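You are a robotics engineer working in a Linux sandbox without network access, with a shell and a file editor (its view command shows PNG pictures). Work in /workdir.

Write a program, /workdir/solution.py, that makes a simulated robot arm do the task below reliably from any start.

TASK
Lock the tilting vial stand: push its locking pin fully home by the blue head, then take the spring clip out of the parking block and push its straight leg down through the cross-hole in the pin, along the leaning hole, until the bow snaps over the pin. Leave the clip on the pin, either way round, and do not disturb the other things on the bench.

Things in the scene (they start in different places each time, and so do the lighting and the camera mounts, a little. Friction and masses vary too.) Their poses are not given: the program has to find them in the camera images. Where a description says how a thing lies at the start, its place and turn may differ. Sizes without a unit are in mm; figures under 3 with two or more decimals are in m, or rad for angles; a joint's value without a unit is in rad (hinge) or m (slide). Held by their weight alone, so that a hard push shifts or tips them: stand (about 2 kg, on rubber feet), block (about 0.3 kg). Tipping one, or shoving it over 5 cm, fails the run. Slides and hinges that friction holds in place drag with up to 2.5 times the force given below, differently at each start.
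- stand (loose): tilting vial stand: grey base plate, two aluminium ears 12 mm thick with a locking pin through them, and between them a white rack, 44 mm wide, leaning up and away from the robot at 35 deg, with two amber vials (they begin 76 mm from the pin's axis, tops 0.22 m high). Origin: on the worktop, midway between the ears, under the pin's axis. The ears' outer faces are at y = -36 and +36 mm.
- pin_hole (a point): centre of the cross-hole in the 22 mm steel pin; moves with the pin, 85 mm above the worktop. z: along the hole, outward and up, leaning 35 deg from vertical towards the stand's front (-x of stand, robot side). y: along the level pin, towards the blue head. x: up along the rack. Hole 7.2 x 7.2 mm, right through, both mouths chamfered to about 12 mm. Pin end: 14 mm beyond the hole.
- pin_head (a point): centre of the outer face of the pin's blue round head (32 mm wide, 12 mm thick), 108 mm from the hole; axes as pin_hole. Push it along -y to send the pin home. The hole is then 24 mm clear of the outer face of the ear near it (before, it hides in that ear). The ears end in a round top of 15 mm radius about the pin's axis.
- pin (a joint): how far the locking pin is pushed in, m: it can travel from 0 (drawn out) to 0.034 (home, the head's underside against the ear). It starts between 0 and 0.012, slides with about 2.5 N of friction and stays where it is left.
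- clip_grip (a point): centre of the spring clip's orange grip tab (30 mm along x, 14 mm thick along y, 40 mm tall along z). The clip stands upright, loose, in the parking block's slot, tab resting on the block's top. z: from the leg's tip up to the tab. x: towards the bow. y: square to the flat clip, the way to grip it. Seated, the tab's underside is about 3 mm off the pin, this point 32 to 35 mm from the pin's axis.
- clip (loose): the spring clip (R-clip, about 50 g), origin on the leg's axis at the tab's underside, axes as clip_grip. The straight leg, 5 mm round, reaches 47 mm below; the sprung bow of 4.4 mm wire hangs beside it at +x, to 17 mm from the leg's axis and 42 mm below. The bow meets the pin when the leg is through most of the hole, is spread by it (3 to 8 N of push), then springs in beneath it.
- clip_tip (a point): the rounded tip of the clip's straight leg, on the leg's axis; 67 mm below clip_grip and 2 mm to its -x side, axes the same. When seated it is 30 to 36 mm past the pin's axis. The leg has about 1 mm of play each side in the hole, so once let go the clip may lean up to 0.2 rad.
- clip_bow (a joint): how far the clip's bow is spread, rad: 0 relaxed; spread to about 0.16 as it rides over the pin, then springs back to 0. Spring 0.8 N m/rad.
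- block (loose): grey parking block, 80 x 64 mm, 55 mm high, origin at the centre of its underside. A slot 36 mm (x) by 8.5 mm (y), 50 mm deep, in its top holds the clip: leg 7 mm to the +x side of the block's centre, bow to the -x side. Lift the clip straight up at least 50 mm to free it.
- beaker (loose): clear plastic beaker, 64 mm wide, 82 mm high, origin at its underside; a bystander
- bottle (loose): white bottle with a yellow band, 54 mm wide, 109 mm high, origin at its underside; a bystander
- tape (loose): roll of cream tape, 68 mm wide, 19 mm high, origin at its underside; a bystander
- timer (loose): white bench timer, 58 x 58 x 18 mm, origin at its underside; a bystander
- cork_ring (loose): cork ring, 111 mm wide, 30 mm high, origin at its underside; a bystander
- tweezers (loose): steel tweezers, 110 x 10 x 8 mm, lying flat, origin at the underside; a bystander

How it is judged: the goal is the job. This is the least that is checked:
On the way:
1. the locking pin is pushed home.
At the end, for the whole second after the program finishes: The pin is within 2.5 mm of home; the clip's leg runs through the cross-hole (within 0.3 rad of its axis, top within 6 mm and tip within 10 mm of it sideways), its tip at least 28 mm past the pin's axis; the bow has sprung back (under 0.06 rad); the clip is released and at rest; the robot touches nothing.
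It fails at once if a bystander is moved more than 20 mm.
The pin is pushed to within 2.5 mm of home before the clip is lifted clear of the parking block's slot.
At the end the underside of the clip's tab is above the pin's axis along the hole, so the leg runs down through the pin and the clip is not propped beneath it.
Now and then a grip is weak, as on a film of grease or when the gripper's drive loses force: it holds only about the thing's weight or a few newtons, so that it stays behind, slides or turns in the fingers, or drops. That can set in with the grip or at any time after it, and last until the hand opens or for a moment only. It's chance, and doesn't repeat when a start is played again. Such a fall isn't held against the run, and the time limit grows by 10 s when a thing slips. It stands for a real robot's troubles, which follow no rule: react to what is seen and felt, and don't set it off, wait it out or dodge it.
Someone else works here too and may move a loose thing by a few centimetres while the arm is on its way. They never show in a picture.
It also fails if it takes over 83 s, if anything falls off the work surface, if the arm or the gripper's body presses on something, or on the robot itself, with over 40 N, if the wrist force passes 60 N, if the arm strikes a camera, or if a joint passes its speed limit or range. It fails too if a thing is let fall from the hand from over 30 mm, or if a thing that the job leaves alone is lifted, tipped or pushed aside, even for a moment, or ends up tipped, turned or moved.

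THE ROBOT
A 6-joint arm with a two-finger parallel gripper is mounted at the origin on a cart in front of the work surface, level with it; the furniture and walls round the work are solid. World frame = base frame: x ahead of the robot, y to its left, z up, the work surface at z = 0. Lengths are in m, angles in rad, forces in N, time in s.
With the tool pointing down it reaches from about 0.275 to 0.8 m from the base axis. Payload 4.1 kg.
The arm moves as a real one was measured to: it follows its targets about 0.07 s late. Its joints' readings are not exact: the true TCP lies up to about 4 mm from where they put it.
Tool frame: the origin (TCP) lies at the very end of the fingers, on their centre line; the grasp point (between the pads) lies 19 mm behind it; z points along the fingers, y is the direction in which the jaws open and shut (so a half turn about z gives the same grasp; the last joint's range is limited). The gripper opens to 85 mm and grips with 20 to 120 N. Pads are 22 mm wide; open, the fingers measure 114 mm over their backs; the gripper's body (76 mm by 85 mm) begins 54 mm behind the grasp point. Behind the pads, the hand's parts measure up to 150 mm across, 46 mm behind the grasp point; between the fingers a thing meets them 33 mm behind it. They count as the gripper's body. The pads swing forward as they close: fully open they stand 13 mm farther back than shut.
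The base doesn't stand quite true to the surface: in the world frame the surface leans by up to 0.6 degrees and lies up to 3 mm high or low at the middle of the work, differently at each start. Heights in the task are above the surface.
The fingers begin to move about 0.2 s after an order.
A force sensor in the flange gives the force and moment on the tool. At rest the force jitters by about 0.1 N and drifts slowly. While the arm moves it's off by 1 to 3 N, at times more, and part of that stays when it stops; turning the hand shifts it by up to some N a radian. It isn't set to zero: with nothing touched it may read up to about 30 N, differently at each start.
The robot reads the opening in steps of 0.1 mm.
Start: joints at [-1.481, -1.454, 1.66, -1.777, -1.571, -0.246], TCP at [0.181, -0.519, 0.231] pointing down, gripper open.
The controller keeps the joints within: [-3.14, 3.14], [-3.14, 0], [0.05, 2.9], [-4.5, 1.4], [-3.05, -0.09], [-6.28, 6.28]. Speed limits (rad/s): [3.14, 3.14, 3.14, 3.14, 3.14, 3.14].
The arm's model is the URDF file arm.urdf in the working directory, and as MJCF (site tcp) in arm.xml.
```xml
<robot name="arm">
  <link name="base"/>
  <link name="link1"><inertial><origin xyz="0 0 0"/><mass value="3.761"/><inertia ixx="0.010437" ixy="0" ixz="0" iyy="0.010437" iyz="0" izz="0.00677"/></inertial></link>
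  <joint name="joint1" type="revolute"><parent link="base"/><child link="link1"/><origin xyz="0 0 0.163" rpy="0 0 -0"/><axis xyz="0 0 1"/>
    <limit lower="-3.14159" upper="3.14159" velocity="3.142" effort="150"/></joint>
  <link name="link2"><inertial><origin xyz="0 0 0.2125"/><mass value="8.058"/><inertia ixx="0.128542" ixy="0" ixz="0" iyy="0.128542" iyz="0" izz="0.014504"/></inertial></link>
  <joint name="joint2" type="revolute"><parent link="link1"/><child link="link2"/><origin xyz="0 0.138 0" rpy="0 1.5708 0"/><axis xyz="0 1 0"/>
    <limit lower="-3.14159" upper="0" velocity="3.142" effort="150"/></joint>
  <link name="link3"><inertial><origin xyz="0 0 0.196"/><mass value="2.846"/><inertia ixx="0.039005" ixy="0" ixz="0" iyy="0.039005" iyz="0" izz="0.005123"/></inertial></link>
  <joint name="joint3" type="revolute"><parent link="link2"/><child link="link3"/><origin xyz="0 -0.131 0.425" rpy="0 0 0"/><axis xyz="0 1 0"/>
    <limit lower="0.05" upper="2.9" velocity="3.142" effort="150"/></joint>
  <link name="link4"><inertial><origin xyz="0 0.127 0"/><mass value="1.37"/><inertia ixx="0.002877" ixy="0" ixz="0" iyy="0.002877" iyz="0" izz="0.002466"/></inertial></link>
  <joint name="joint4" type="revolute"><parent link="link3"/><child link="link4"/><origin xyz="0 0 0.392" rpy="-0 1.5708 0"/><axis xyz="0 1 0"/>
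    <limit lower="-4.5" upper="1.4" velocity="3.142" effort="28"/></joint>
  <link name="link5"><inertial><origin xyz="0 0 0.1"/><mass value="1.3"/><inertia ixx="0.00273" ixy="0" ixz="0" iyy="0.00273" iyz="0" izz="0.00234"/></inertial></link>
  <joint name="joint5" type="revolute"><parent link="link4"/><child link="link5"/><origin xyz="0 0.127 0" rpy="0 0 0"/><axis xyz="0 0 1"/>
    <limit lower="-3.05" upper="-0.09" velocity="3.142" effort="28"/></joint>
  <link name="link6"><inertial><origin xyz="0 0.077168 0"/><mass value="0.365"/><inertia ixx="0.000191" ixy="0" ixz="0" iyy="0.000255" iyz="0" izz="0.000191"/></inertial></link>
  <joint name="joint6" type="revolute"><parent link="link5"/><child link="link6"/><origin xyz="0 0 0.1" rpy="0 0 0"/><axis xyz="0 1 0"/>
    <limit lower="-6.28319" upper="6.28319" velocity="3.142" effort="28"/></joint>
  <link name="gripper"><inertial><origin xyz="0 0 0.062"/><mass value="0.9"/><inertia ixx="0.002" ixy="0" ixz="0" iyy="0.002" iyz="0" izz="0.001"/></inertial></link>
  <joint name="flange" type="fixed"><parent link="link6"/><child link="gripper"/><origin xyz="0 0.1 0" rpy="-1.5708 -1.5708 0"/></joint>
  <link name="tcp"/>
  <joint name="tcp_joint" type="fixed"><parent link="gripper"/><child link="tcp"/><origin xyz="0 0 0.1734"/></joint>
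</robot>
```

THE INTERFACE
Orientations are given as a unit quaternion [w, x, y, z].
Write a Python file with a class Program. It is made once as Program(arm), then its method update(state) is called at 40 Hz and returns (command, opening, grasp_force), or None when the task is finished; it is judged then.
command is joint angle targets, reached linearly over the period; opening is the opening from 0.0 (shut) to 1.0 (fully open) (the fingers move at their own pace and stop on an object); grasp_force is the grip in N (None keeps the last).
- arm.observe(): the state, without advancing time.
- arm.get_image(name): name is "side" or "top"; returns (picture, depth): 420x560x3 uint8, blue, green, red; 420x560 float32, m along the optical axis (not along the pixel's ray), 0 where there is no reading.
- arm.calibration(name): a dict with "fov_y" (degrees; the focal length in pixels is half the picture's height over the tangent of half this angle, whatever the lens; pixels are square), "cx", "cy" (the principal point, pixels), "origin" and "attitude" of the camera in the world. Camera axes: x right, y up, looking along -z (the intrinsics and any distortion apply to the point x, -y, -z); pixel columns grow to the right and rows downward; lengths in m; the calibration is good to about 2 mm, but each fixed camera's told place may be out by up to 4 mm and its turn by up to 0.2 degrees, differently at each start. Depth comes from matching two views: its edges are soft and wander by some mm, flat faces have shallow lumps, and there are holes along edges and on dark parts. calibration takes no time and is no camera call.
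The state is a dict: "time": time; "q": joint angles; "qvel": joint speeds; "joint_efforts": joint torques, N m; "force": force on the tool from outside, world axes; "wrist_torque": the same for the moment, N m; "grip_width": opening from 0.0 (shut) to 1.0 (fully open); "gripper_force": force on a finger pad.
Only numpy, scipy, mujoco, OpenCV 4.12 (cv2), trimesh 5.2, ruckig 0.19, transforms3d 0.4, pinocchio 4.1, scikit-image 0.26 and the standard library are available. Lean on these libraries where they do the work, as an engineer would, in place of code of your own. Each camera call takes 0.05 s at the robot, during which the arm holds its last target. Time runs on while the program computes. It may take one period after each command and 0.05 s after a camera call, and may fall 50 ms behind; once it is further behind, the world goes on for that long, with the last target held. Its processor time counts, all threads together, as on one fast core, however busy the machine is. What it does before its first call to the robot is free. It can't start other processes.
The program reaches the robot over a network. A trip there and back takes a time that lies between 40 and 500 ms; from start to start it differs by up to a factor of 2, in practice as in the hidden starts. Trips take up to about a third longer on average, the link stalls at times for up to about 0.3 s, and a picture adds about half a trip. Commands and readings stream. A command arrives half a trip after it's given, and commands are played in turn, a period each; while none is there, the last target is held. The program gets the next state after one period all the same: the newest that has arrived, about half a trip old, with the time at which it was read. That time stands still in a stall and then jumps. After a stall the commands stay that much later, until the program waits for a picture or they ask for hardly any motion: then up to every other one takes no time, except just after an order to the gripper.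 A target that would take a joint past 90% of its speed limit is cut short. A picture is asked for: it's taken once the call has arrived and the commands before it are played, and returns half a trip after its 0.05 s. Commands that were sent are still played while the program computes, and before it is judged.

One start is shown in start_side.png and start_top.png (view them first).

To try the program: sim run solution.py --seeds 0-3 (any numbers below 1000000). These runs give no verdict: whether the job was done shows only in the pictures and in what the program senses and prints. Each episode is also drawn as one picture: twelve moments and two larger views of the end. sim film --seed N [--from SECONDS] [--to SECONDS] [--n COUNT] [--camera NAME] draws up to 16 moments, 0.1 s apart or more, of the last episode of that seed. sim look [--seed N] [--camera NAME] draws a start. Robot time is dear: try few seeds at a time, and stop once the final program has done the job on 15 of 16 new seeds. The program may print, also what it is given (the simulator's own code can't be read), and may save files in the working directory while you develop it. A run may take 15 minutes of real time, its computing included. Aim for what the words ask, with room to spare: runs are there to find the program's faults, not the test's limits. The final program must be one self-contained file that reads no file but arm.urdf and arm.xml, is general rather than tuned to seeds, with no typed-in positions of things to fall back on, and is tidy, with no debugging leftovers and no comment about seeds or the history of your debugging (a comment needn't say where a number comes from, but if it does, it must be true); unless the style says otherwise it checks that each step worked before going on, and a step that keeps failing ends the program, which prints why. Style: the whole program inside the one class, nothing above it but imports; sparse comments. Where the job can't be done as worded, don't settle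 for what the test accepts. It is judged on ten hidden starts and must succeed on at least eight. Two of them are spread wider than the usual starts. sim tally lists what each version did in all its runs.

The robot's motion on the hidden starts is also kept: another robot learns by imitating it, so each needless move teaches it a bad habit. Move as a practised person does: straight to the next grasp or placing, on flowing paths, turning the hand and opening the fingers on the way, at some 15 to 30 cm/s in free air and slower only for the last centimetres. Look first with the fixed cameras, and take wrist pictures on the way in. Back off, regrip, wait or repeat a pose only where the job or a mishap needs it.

View /workdir/start_side.png

View /workdir/start_top.png

```bash
cd /workdir; ls -la; cat arm.xml; sim --help; sim run --help; sim look --help; sim film --help; nproc; python -V
```

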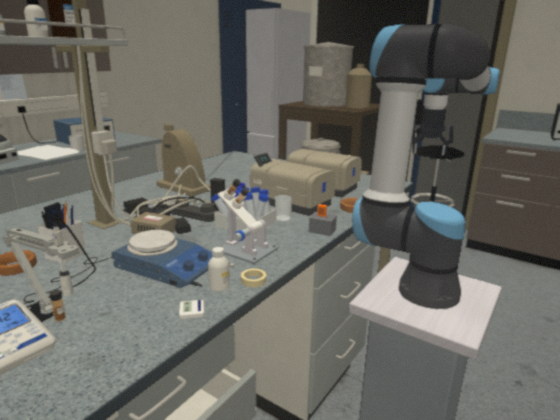

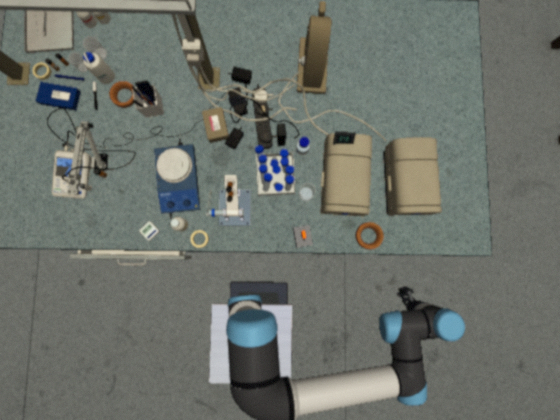

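```text
total 728
drwxr-xr-x  3 agent agent   4096 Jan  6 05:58 .
drwxr-xr-x 23 root  root    4096 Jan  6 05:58 ..
-rw-r--r--  1 agent agent   2853 Jan  1  1970 arm.urdf
-rw-r--r--  1 agent agent   1908 Jan  1  1970 arm.xml
drwxr-xr-x  2 agent agent   4096 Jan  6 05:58 pics
-rw-r--r--  1 agent agent 362764 Jan  1  1970 start_side.png
-rw-r--r--  1 agent agent 360076 Jan  1  1970 start_top.png
<mujoco model="arm">
  <compiler angle="radian" eulerseq="XYZ"/>
  <worldbody>
    <body name="link1" pos="0 0 0.163" euler="0 0 -0">
      <joint name="joint1" axis="0 0 1" range="-3.14159 3.14159" armature="2.92"/>
      <inertial pos="0 0 0" mass="3.761" fullinertia="0.010437 0.010437 0.00677 0 0 0"/>
      <body name="link2" pos="0 0.138 0" euler="0 1.5708 0">
        <joint name="joint2" axis="0 1 0" range="-3.14159 0" armature="2.92"/>
        <inertial pos="0 0 0.2125" mass="8.058" fullinertia="0.128542 0.128542 0.014504 0 0 0"/>
        <body name="link3" pos="0 -0.131 0.425" euler="0 0 0">
          <joint name="joint3" axis="0 1 0" range="0.05 2.9" armature="2.59"/>
          <inertial pos="0 0 0.196" mass="2.846" fullinertia="0.039005 0.039005 0.005123 0 0 0"/>
          <body name="link4" pos="0 0 0.392" euler="-0 1.5708 0">
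            <joint name="joint4" axis="0 1 0" range="-4.5 1.4" armature="0.302"/>
            <inertial pos="0 0.127 0" mass="1.37" fullinertia="0.002877 0.002877 0.002466 0 0 0"/>
            <body name="link5" pos="0 0.127 0" euler="0 0 0">
              <joint name="joint5" axis="0 0 1" range="-3.05 -0.09" armature="0.297"/>
              <inertial pos="0 0 0.1" mass="1.3" fullinertia="0.00273 0.00273 0.00234 0 0 0"/>
              <body name="link6" pos="0 0 0.1" euler="0 0 0">
                <joint name="joint6" axis="0 1 0" range="-6.28319 6.28319" armature="0.292"/>
                <inertial pos="0 0.077168 0" mass="0.365" fullinertia="0.000191 0.000255 0.000191 0 0 0"/>
                <body name="gripper" pos="0 0.1 0" euler="-1.5708 -1.5708 0">
                  <inertial pos="0 0 0.062" mass="0.9" diaginertia="0.002 0.002 0.001"/>
                  <site name="tcp" pos="0 0 0.1734"/>
                </body>
              </body>
            </body>
          </body>
        </body>
      </body>
    </body>
  </worldbody>
</mujoco>usage: sim [-h] {run,look,film,tally} ...

positional arguments:
  {run,look,film,tally}

options:
  -h, --help            show this help message and exit
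usage: sim run [-h] [--seeds SEEDS] [--film] program

positional arguments:
  program

options:
  -h, --help     show this help message and exit
  --seeds SEEDS
  --film
usage: sim look [-h] [--seed SEED] [--camera CAMERA]

options:
  -h, --help       show this help message and exit
  --seed SEED
  --camera CAMERA
usage: sim film [-h] [--seed SEED] [--from START] [--to STOP] [--n N]
                [--camera CAMERA]

options:
  -h, --help       show this help message and exit
  --seed SEED
  --from START
  --to STOP
  --n N
  --camera CAMERA
4
Python 3.13.15
```

```bash
cd /workdir; mkdir -p data; cat > grab.py <<'E'
import numpy as np, pickle, time, os
class Program:
    def __init__(s, arm):
        s.arm=arm; s.n=0
    def update(s, st):
        d={'st':st}
        for c in ('top','side'):
            d[c]=[]
            for i in range(4):
                d[c].append(s.arm.get_image(c))
                print(c, s.arm.observe()['time'])
            d['cal_'+c]=s.arm.calibration(c)
            print(d['cal_'+c])
        print(st)
        n=len(os.listdir('/workdir/data'))
        pickle.dump(d,open(f'/workdir/data/g{n}.pkl','wb'))
        return None
E
time sim run grab.py --seeds 0-0; ls data pics; sim look --seed 1; sim tally
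```

```text
seed 0: ran (2.74 s)
  peaks (forces smoothed over 0.04 s; joint_speed as a share of its limit): {'wrist_N': 0.02, 'joint_speed': 0.0}
  printed:
    top 0.1417
    top 0.325
    top 0.5
    top 0.6833
    {'fov_y': 61.54015814748641, 'cx': 277.4493039040343, 'cy': 209.79846823363448, 'origin': array([ 0.3597606 , -0.06737912,  1.42384438]), 'attitude': array([ 0.70687327,  0.04859111, -0.04598683, -0.70416922])}
    side 0.8583
    side 1.0417
    side 1.225
    side 1.4
    {'fov_y': 53.036828071768035, 'cx': 271.8674483301106, 'cy': 208.64622791451416, 'origin': array([-0.21568248,  1.02646396,  0.59946677]), 'attitude': array([-0.22939253, -0.16787673,  0.53986473,  0.79230206])}
    {'time': 0.0, 'q': array([-1.481112, -1.4535  ,  1.66002 , -1.777296, -1.5708  , -0.246132]), 'qvel': array([ 1.06735682e-03, -6.19314018e-04, -2.68956811e-03, -9.56289980e-04,
           -1.57311412e-03,  3.78570803e-05]), 'joint_efforts': array([-7.72977792e-02, -2.77266649e+01, -2.26850866e+01, -2.54294739e+00,
           -5.81632137e-03,  8.14038444e-03]), 'force': array([  7.9224216 ,  14.67177471, -24.53981031]), 'wrist_torque': array([ 0.48676541, -0.03581395,  0.1367408 ]), 'gripper_force': 0.0, 'grip_width': 1.0004918032786885}
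1 run
data:
g0.pkl

pics:
picture: /workdir/pics/look_1.png
version 1, grab.py: 1 runs, on seeds 0; peak wrist force 0 N, highest fall 0 mm, largest shift of a thing to be left alone 0 mm
The program as it stands hasn't run.

real	0m22.753s
user	0m0.042s
sys	0m0.013s
```

```bash
cd /workdir; cat > v.py <<'E'
import pickle, numpy as np, cv2, sys
from scipy.spatial.transform import Rotation as Ro
def cloud(cal,dep):
    f=210/np.tan(np.radians(cal['fov_y'])/2)
    v,u=np.mgrid[:420,:560]
    R=Ro.from_quat(cal['attitude'],scalar_first=True).as_matrix()
    P=np.stack([(u-cal['cx'])/f*dep,-(v-cal['cy'])/f*dep,-dep],-1)
    return P@R.T+cal['origin']
def proj(cal,P):
    f=210/np.tan(np.radians(cal['fov_y'])/2)
    R=Ro.from_quat(cal['attitude'],scalar_first=True).as_matrix()
    c=(np.asarray(P)-cal['origin'])@R
    return np.stack([cal['cx']+f*c[...,0]/-c[...,2],cal['cy']-f*c[...,1]/-c[...,2]],-1)
if __name__=='__main__':
    d=pickle.load(open(sys.argv[1],'rb'))
    rows=[]
    for c,(x,y,w,h) in (('top',(195,165,130,90)),('side',(205,175,140,97))):
        im,dep=d[c][0]
        P=cloud(d['cal_'+c],dep)
        z=np.clip((P[...,2]+.02)/.2*255,0,255).astype(np.uint8)
        zc=cv2.applyColorMap(z,cv2.COLORMAP_TURBO); zc[dep==0]=0
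        rows.append(np.hstack([cv2.resize(a[y:y+h,x:x+w],(910,630),interpolation=i) for a,i in ((im,cv2.INTER_CUBIC),(zc,0))]))
        ims=np.array([a[0] for a in d[c]],float); ds=np.array([a[1] for a in d[c]])
        ok=(ds>0).all(0)
        print(c,ims.std(0).mean(), np.median(ds.std(0)[y:y+h,x:x+w][ok[y:y+h,x:x+w]]))
    cv2.imwrite('pics/v.png',np.vstack(rows))
E
python v.py data/g0.pkl
```

View /workdir/pics/v.png

View /workdir/pics/look_1.png

```text
top 1.5282031033813455 0.0027691722
side 1.4555168447563132 0.0037141386
```

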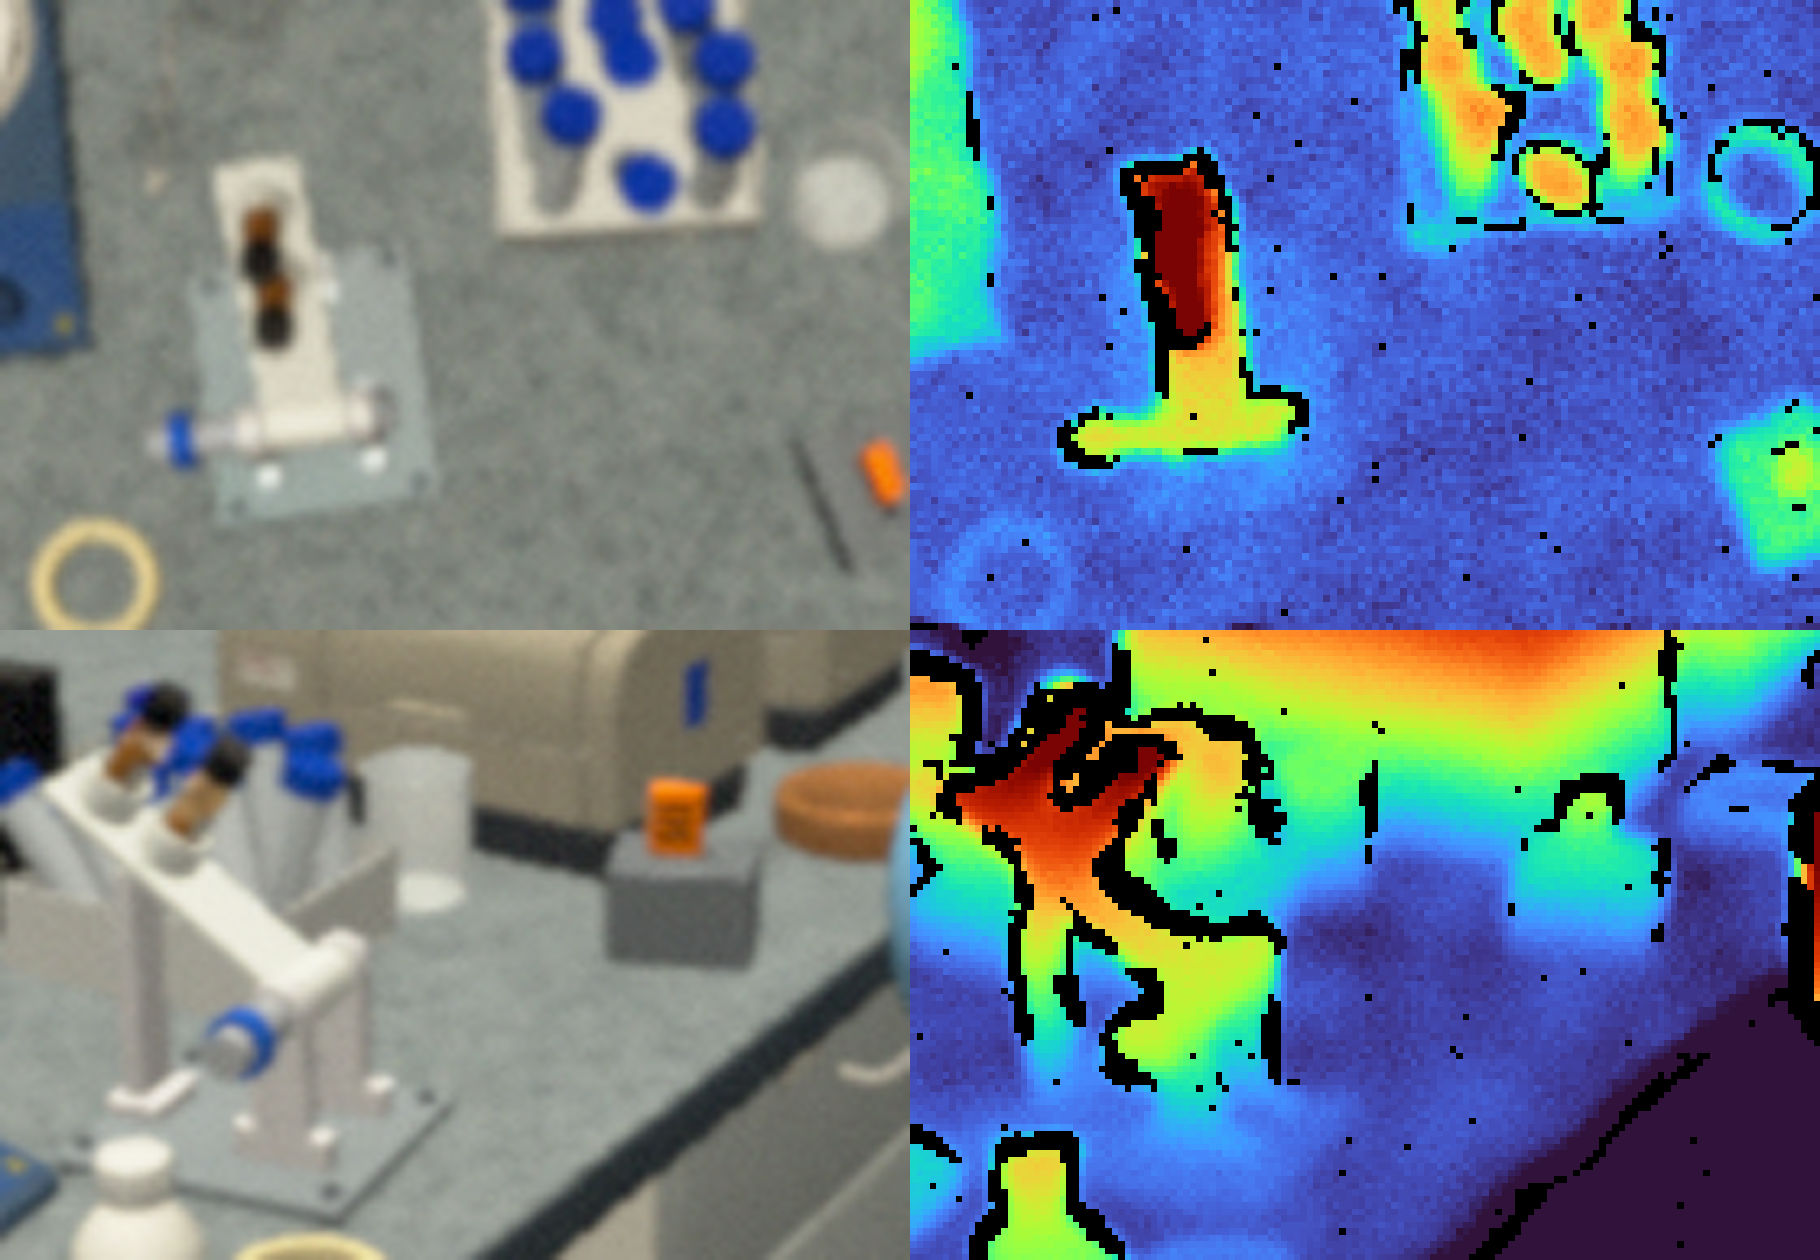

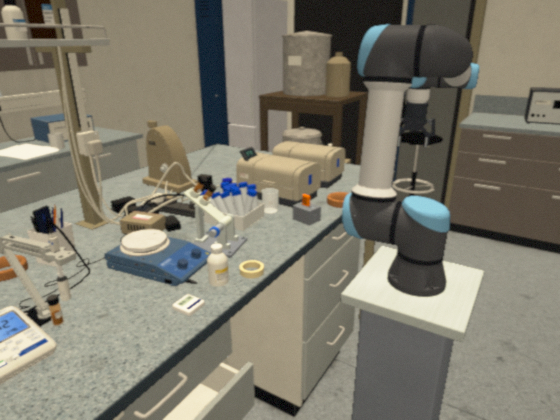

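```bash
cd /workdir; sed -i '/print(c, /d; /print(st)/d; /print(d\[/d' grab.py; sed -i "s/        n=len.*/        n=int(abs(d['cal_top']['origin'][0])*1e7)%100000; print(n, s.arm.observe()['time'])/" grab.py; time sim run grab.py --seeds 1-7; ls data; sim look --seed 1 --camera nonsense
```

```text
seed 1: ran (2.69 s)
  peaks (forces smoothed over 0.04 s; joint_speed as a share of its limit): {'wrist_N': 0.02, 'joint_speed': 0.0}
  printed:
    35118 1.35
seed 2: ran (2.9 s)
  peaks (forces smoothed over 0.04 s; joint_speed as a share of its limit): {'wrist_N': 0.02, 'joint_speed': 0.0}
  printed:
    37409 1.55
seed 3: ran (2.84 s)
  peaks (forces smoothed over 0.04 s; joint_speed as a share of its limit): {'wrist_N': 0.03, 'joint_speed': 0.0}
  printed:
    74890 1.5
seed 4: ran (2.6 s)
  peaks (forces smoothed over 0.04 s; joint_speed as a share of its limit): {'wrist_N': 0.02, 'joint_speed': 0.0}
  printed:
    15629 1.2667
seed 5: ran (2.99 s)
  peaks (forces smoothed over 0.04 s; joint_speed as a share of its limit): {'wrist_N': 0.03, 'joint_speed': 0.0}
  printed:
    62683 1.6417
seed 6: ran (3.21 s)
  peaks (forces smoothed over 0.04 s; joint_speed as a share of its limit): {'wrist_N': 0.03, 'joint_speed': 0.0}
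  printed:
    50645 1.85
seed 7: ran (2.59 s)
  peaks (forces smoothed over 0.04 s; joint_speed as a share of its limit): {'wrist_N': 0.03, 'joint_speed': 0.0}
  printed:
    63651 1.2583
7 run
g0.pkl
g15629.pkl
g35118.pkl
g37409.pkl
g50645.pkl
g62683.pkl
g63651.pkl
g74890.pkl

real	0m36.343s
user	0m0.043s
sys	0m0.020s
refused: cameras: side, top
```

```bash
cd /workdir/data; i=1; for n in 35118 37409 74890 15629 62683 50645 63651; do mv g$n.pkl g$i.pkl; i=$((i+1)); done; cd ..; cat > v2.py <<'E'
from v import *
def ortho(d,z,x0,x1,y0,y1,res,im=None):
    X,Y=np.meshgrid(np.arange(x1,x0,-res),np.arange(y1,y0,-res),indexing='ij')
    uv=proj(d['cal_top'],np.stack([X,Y,X*0+z],-1)).astype(np.float32)
    if im is None: im=np.mean([a[0] for a in d['top']],0).astype(np.uint8)
    return cv2.remap(im,uv[...,0],uv[...,1],cv2.INTER_CUBIC)
if __name__=='__main__':
    T=[];S=[]
    for i in range(8):
        d=pickle.load(open(f'data/g{i}.pkl','rb'))
        print(d['cal_top'],d['cal_side'])
        T.append(ortho(d,.06,.3,.7,-.4,.35,.0009))
        im=np.mean([a[0] for a in d['side']],0).astype(np.uint8)
        S.append(cv2.resize(im[165:295,180:360],None,fx=4,fy=4,interpolation=cv2.INTER_CUBIC))
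    cv2.imwrite('pics/t.png',np.vstack([np.hstack(T[i:i+2]) for i in range(0,8,2)]))
    cv2.imwrite('pics/s.png',np.vstack([np.hstack(S[i:i+2]) for i in range(0,8,2)]))
E
python v2.py
```

View /workdir/pics/t.png

View /workdir/pics/s.png

```text
{'fov_y': 61.54015814748641, 'cx': 277.4493039040343, 'cy': 209.79846823363448, 'origin': array([ 0.3597606 , -0.06737912,  1.42384438]), 'attitude': array([ 0.70687327,  0.04859111, -0.04598683, -0.70416922])} {'fov_y': 53.036828071768035, 'cx': 271.8674483301106, 'cy': 208.64622791451416, 'origin': array([-0.21568248,  1.02646396,  0.59946677]), 'attitude': array([-0.22939253, -0.16787673,  0.53986473,  0.79230206])}
{'fov_y': 61.54015814748641, 'cx': 277.4493039040343, 'cy': 209.79846823363448, 'origin': array([ 0.3735118 , -0.07012285,  1.41938346]), 'attitude': array([-0.69947784, -0.03339802,  0.03850963,  0.71283402])} {'fov_y': 53.036828071768035, 'cx': 271.8674483301106, 'cy': 208.64622791451416, 'origin': array([-0.19315385,  1.03532036,  0.6187446 ]), 'attitude': array([-0.22983097, -0.15437078,  0.53494013,  0.79823959])}
{'fov_y': 61.54015814748641, 'cx': 277.4493039040343, 'cy': 209.79846823363448, 'origin': array([ 0.34374092, -0.08748913,  1.44384269]), 'attitude': array([-0.69500064, -0.05022954,  0.04236618,  0.71600015])} {'fov_y': 53.036828071768035, 'cx': 271.8674483301106, 'cy': 208.64622791451416, 'origin': array([-0.19480717,  1.02445935,  0.61398531]), 'attitude': array([-0.23073097, -0.17276106,  0.53361382,  0.79509316])}
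{'fov_y': 61.54015814748641, 'cx': 277.4493039040343, 'cy': 209.79846823363448, 'origin': array([ 0.34748904, -0.08215903,  1.43602065]), 'attitude': array([-0.70108654, -0.04746403,  0.04235732,  0.71023284])} {'fov_y': 53.036828071768035, 'cx': 271.8674483301106, 'cy': 208.64622791451416, 'origin': array([-0.22208882,  1.02361883,  0.59791475]), 'attitude': array([-0.25388554, -0.16217254,  0.53777342,  0.78742742])}
{'fov_y': 61.54015814748641, 'cx': 277.4493039040343, 'cy': 209.79846823363448, 'origin': array([ 0.37156299, -0.0689114 ,  1.41949932]), 'attitude': array([-0.69472973, -0.04374323,  0.04899726,  0.7162656 ])} {'fov_y': 53.036828071768035, 'cx': 271.8674483301106, 'cy': 208.64622791451416, 'origin': array([-0.20456705,  1.03804306,  0.61988312]), 'attitude': array([-0.25009944, -0.15361512,  0.54392362,  0.78612961])}
{'fov_y': 61.54015814748641, 'cx': 277.4493039040343, 'cy': 209.79846823363448, 'origin': array([ 0.33626834, -0.08390858,  1.44554583]), 'attitude': array([-0.6984552 , -0.05239615,  0.04814645,  0.71210737])} {'fov_y': 53.036828071768035, 'cx': 271.8674483301106, 'cy': 208.64622791451416, 'origin': array([-0.1850866 ,  1.02064505,  0.60595218]), 'attitude': array([-0.22729946, -0.16625613,  0.53088566,  0.7992836 ])}
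{'fov_y': 61.54015814748641, 'cx': 277.4493039040343, 'cy': 209.79846823363448, 'origin': array([ 0.35506453, -0.09242256,  1.44583949]), 'attitude': array([ 0.71413079,  0.04424441, -0.04014436, -0.6974583 ])} {'fov_y': 53.036828071768035, 'cx': 271.8674483301106, 'cy': 208.64622791451416, 'origin': array([-0.20790949,  1.02100036,  0.62392566]), 'attitude': array([-0.24584931, -0.16095293,  0.530725  ,  0.79497374])}
{'fov_y': 61.54015814748641, 'cx': 277.4493039040343, 'cy': 209.79846823363448, 'origin': array([ 0.35636517, -0.07109409,  1.41394402]), 'attitude': array([-0.70073878, -0.0350305 ,  0.04871267,  0.71089036])} {'fov_y': 53.036828071768035, 'cx': 271.8674483301106, 'cy': 208.64622791451416, 'origin': array([-0.21665934,  1.00462044,  0.58954999]), 'attitude': array([-0.24769793, -0.16353606,  0.54247928,  0.78588671])}
```

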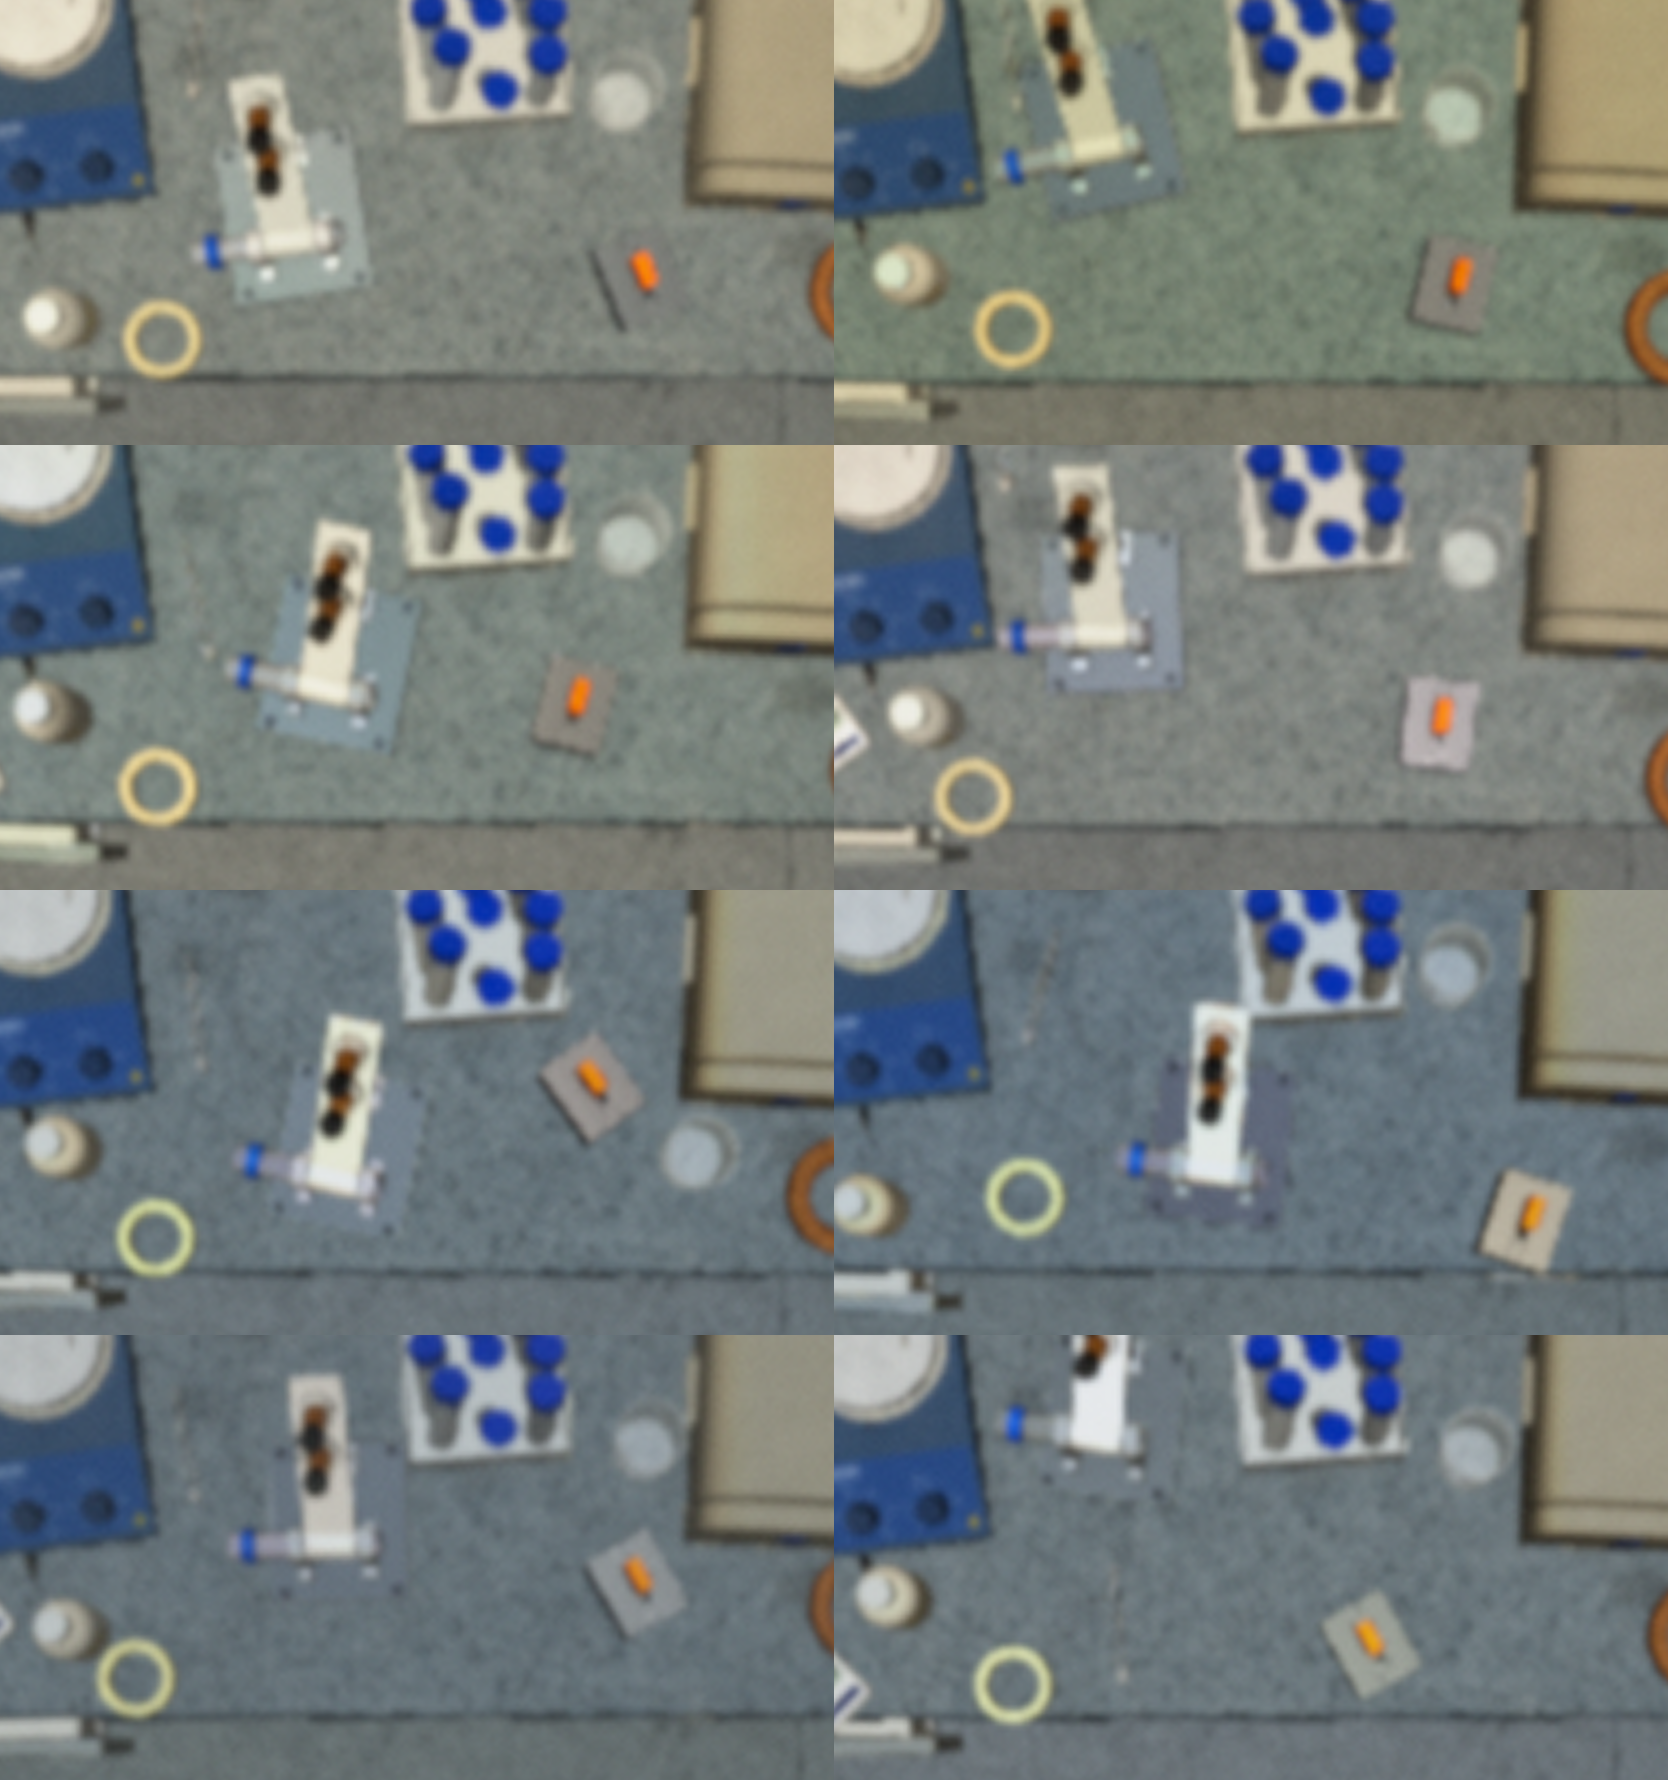

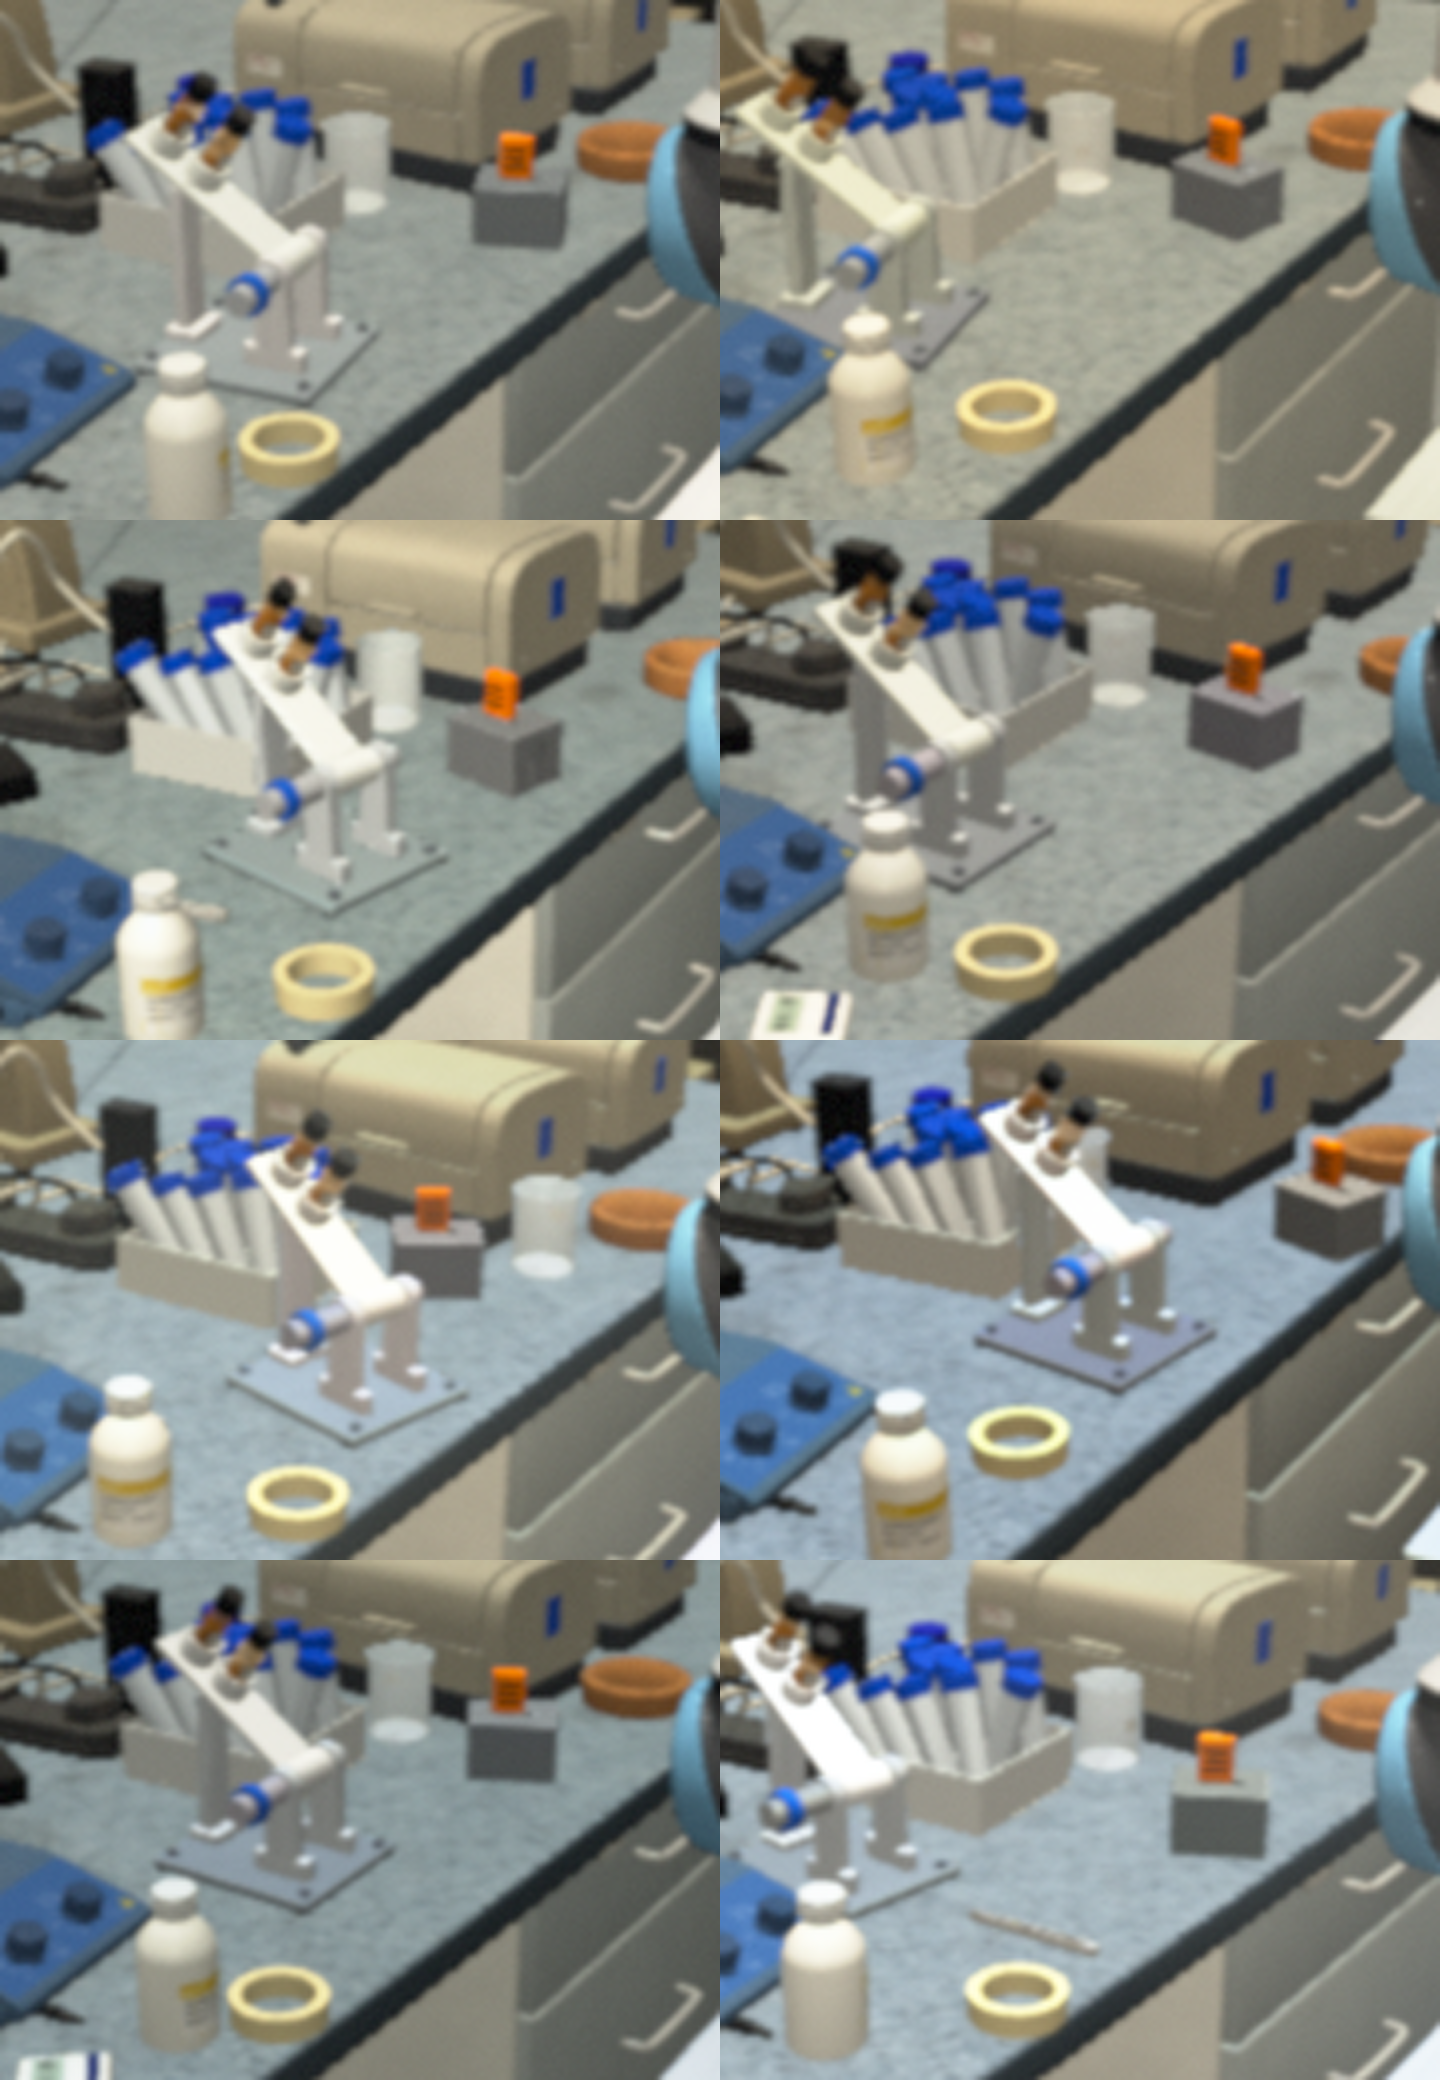

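```bash
cd /workdir; cat > v3.py <<'E'
from v import *
D=[pickle.load(open(f'data/g{i}.pkl','rb')) for i in range(8)]
def blue(im):
    im=im.astype(float); return im[...,0]-im[...,2]
rows=[]
for i in (2,3,5):
    d=D[i]; r=[]
    c0={2:(.49,.06,.08),3:(.54,.11,.08),5:(.46,.01,.08)}[i]
    for c in ('top','side'):
        u,v=proj(d['cal_'+c],c0).astype(int)
        im=np.mean([a[0] for a in d[c]],0).astype(np.uint8)
        r.append(cv2.resize(im[v-45:v+30,u-40:u+35],None,fx=9,fy=9,interpolation=cv2.INTER_LANCZOS4))
    rows.append(np.vstack(r))
cv2.imwrite('pics/v.png',np.hstack(rows))
d=D[7]
dep=np.array([a[1] for a in d['top']]); dep=np.where(dep>0,dep,np.nan)
P=cloud(d['cal_top'],np.nanmean(dep,0))
np.set_printoptions(linewidth=250,precision=0,suppress=True)
xs=np.arange(.8,.34,-.02); ys=np.arange(.36,-.42,-.02)
print('   ',ys*100)
for x in xs:
    print(int(round(x*100)),' '.join('%4d'%(np.nanmax(np.r_[-.099,P[(abs(P[...,0]-x)<.01)&(abs(P[...,1]-y)<.01)][:,2]])*1000) for y in ys))
for d in D:
    P=cloud(d['cal_top'],d['top'][0][1]).reshape(-1,3)
    m=(P[:,0]>.38)&(P[:,0]<.7)&(abs(P[:,1])<.4)&(abs(P[:,2])<.02)
    P=P[m]; w=np.ones(len(P),bool)
    for k in range(5):
        A=np.c_[np.ones(len(P)),P[:,0]-.5,P[:,1]]; c=np.linalg.lstsq(A[w],P[w,2])[0]; w=abs(A@c-P[:,2])<.006
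    print(c*1000)
E
python v3.py 2>&1 | grep -v Warn
```

View /workdir/pics/v.png

```text
  P=cloud(d['cal_top'],np.nanmean(dep,0))
    [ 36.  34.  32.  30.  28.  26.  24.  22.  20.  18.  16.  14.  12.  10.   8.   6.   4.   2.  -0.  -2.  -4.  -6.  -8. -10. -12. -14. -16. -18. -20. -22. -24. -26. -28. -30. -32. -34. -36. -38. -40.]
80   18   22   36   39   36   37   14   14   40   64   54   51   44   45   42   24   10   11   42   62   62   59   17  147  145   20   62  105  110  101   39    9  151  192  195  191  194  184  164
78   50   51   63   65   62   67   65   14   14   12   14   35   49   62   48   11   15   12   75   87   84   41   15   52   52   46   64  108  109  101   11   12  156  194  199  197  197  185  168
76   80   88   91   87   79   73   66   10   10   13   17   47  -99  -99   85   10   14   14  107  120  107   39   35   95  114  100   29   78   89   65    9   12  154  183  180  180  182  173  171
74   93   98   97   95   98   87   64   11    9    9   13   61  150  164  163   12   12   12  104  122  106   48   59  121  134  114   30   10   10    8    9    8  159  168  171  170  171  172  172
72   95   95   97   96  102   98   71    9    9    8   17   87  173  190  189   14   11   11   33  115  118   94  110  110  133  104   41    9    9    9    9    8  154  166  168  169  171  170  167
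70   97  100   98   98   97   98   76   12   12   11   21   89  180  209  206   24   18   14   23  102  120  111  132  124  129  111   57    9    8    9    6    8  155  167  171  169  172  170  167
68   99  101  100  101   99   96   84   14   14   13   21   85  199  228  205   28   22   14   22  107  128  105  135  131  127  128  115   13    9    9    5   18  156  169  171  169  169  170  166
66   99  100   99  100  100   97   79   20   18   15   24   56  178  226  156   25   23   15   17  103  128  128  133  130  126  131  111   17   11   18   15   76  155  167  170  170  170  168  166
64   89   93   97   99   98   85   73   47   56   63   55   75  174  205  121   25   22   16   13   34  129  136  125   60  120  129  113   13   39   58   62   80  154  165  169  169  170  169  166
62   74   78   94   94   91   74   74   49   95  104  101  105  117  115   98   57   21   14   15   26  124  134  114  119  104  128   85   19   57   37   64   99  158  168  170  170  172  169  167
60   73   73   72   75   73   73   71   61   90  106  102  111  109  107  104   69   14   10   13   39   77   76  119  128  100   62   37   21   39   21   21   89  159  165  167  168  170  168  166
58   71   68   70   69   67   66   64   57   16   21   25   27   22   63   98   19   12   10   11   36   38   41   39   26   24   12    8   10   49   49   41  111  163  168  168  170  168  164  167
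56   67   62   64   64   63   71   61   57   15   20   22   18   22   22   19   18   14    9   10   10    9   11   15   13   11   11   11   10   11   34   20  114  161  168  169  169  169  165  168
54   60   70   71   63   68   72   65   54   13   16   15   11   15   13   11   10   10   11   11   11   10   11   11   10    8    8   12   12   13    9    6  128  158  164  168  167  166  166  166
52   54   64   66   58   56   60   50   47   11   14   12   11   13   15   15   14   11   10   12   12   11   11   10    7    8    8   13   13   12    9    7  128  161  166  168  166  166  169  167
50   38   37   64   52   53   13   10    7   12   10   11   12   14   17   14   12    8   10   11   14   12    9    9    8    9   12   14   14   10    9    8   10  130  136  134  155  155  162  162
48   12   55   93  120  115   23   15   10    9    8   11   11   13   18   13   11    9    8   11   11   11    9   11    9   21   34   21   12    9    9    9   11    8   10    3    6    8   10   35
46   11   54   97  119  117   21   18   11   13   13   16   15   14   16   13   10    9   10   11   11    9   10   15   40   61   62   50   11   11   12    9    6    6    6    3    5    5    8   34
44    6   26   75  100   83   15   15   11   12   16   15   15   14   14    8    9   12   10   14   13    9   11   37   59   92   88   53   17   12   10    5    5    7    6    5    4    5   13   36
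42   13   11   14   15   14   14   15   24   20   18   11   10    9    9    9   11   11   10   12   13   13   11   25   61   95   95   61   52    9   10    9    8    6    6    6    5    5   11   35
40   23   23   12   12   13   15   18   20   12   17   18    9    7   12   11   10    9    9   13   15   12    9    8   47   63   62   61   52    9   10   10    5    7    6    6    6    6    6   27
38   27   26   12   12   14   16   17   23   13   19   20   11   11   10    9    9    7   10   14   12   12    9    8    9   58   56   34    7    6    8    6    8   11   10    8    6    5    5    7
36   27   25   11   10   11   10   11   21   13   14   14    8    8    3    8    9    6    8    1    2    6    2    5    4    4    7    2    1    5    4    0    5    5    9    3   -2   -3    1    0
[1. 7. 5.]
[-4.  0.  4.]
[-0.  8.  9.]
[-2. 11.  1.]
[ 6. -3. -1.]
[-7.  7.  8.]
[ 7. -9.  2.]
[ 8. 14.  9.]
```

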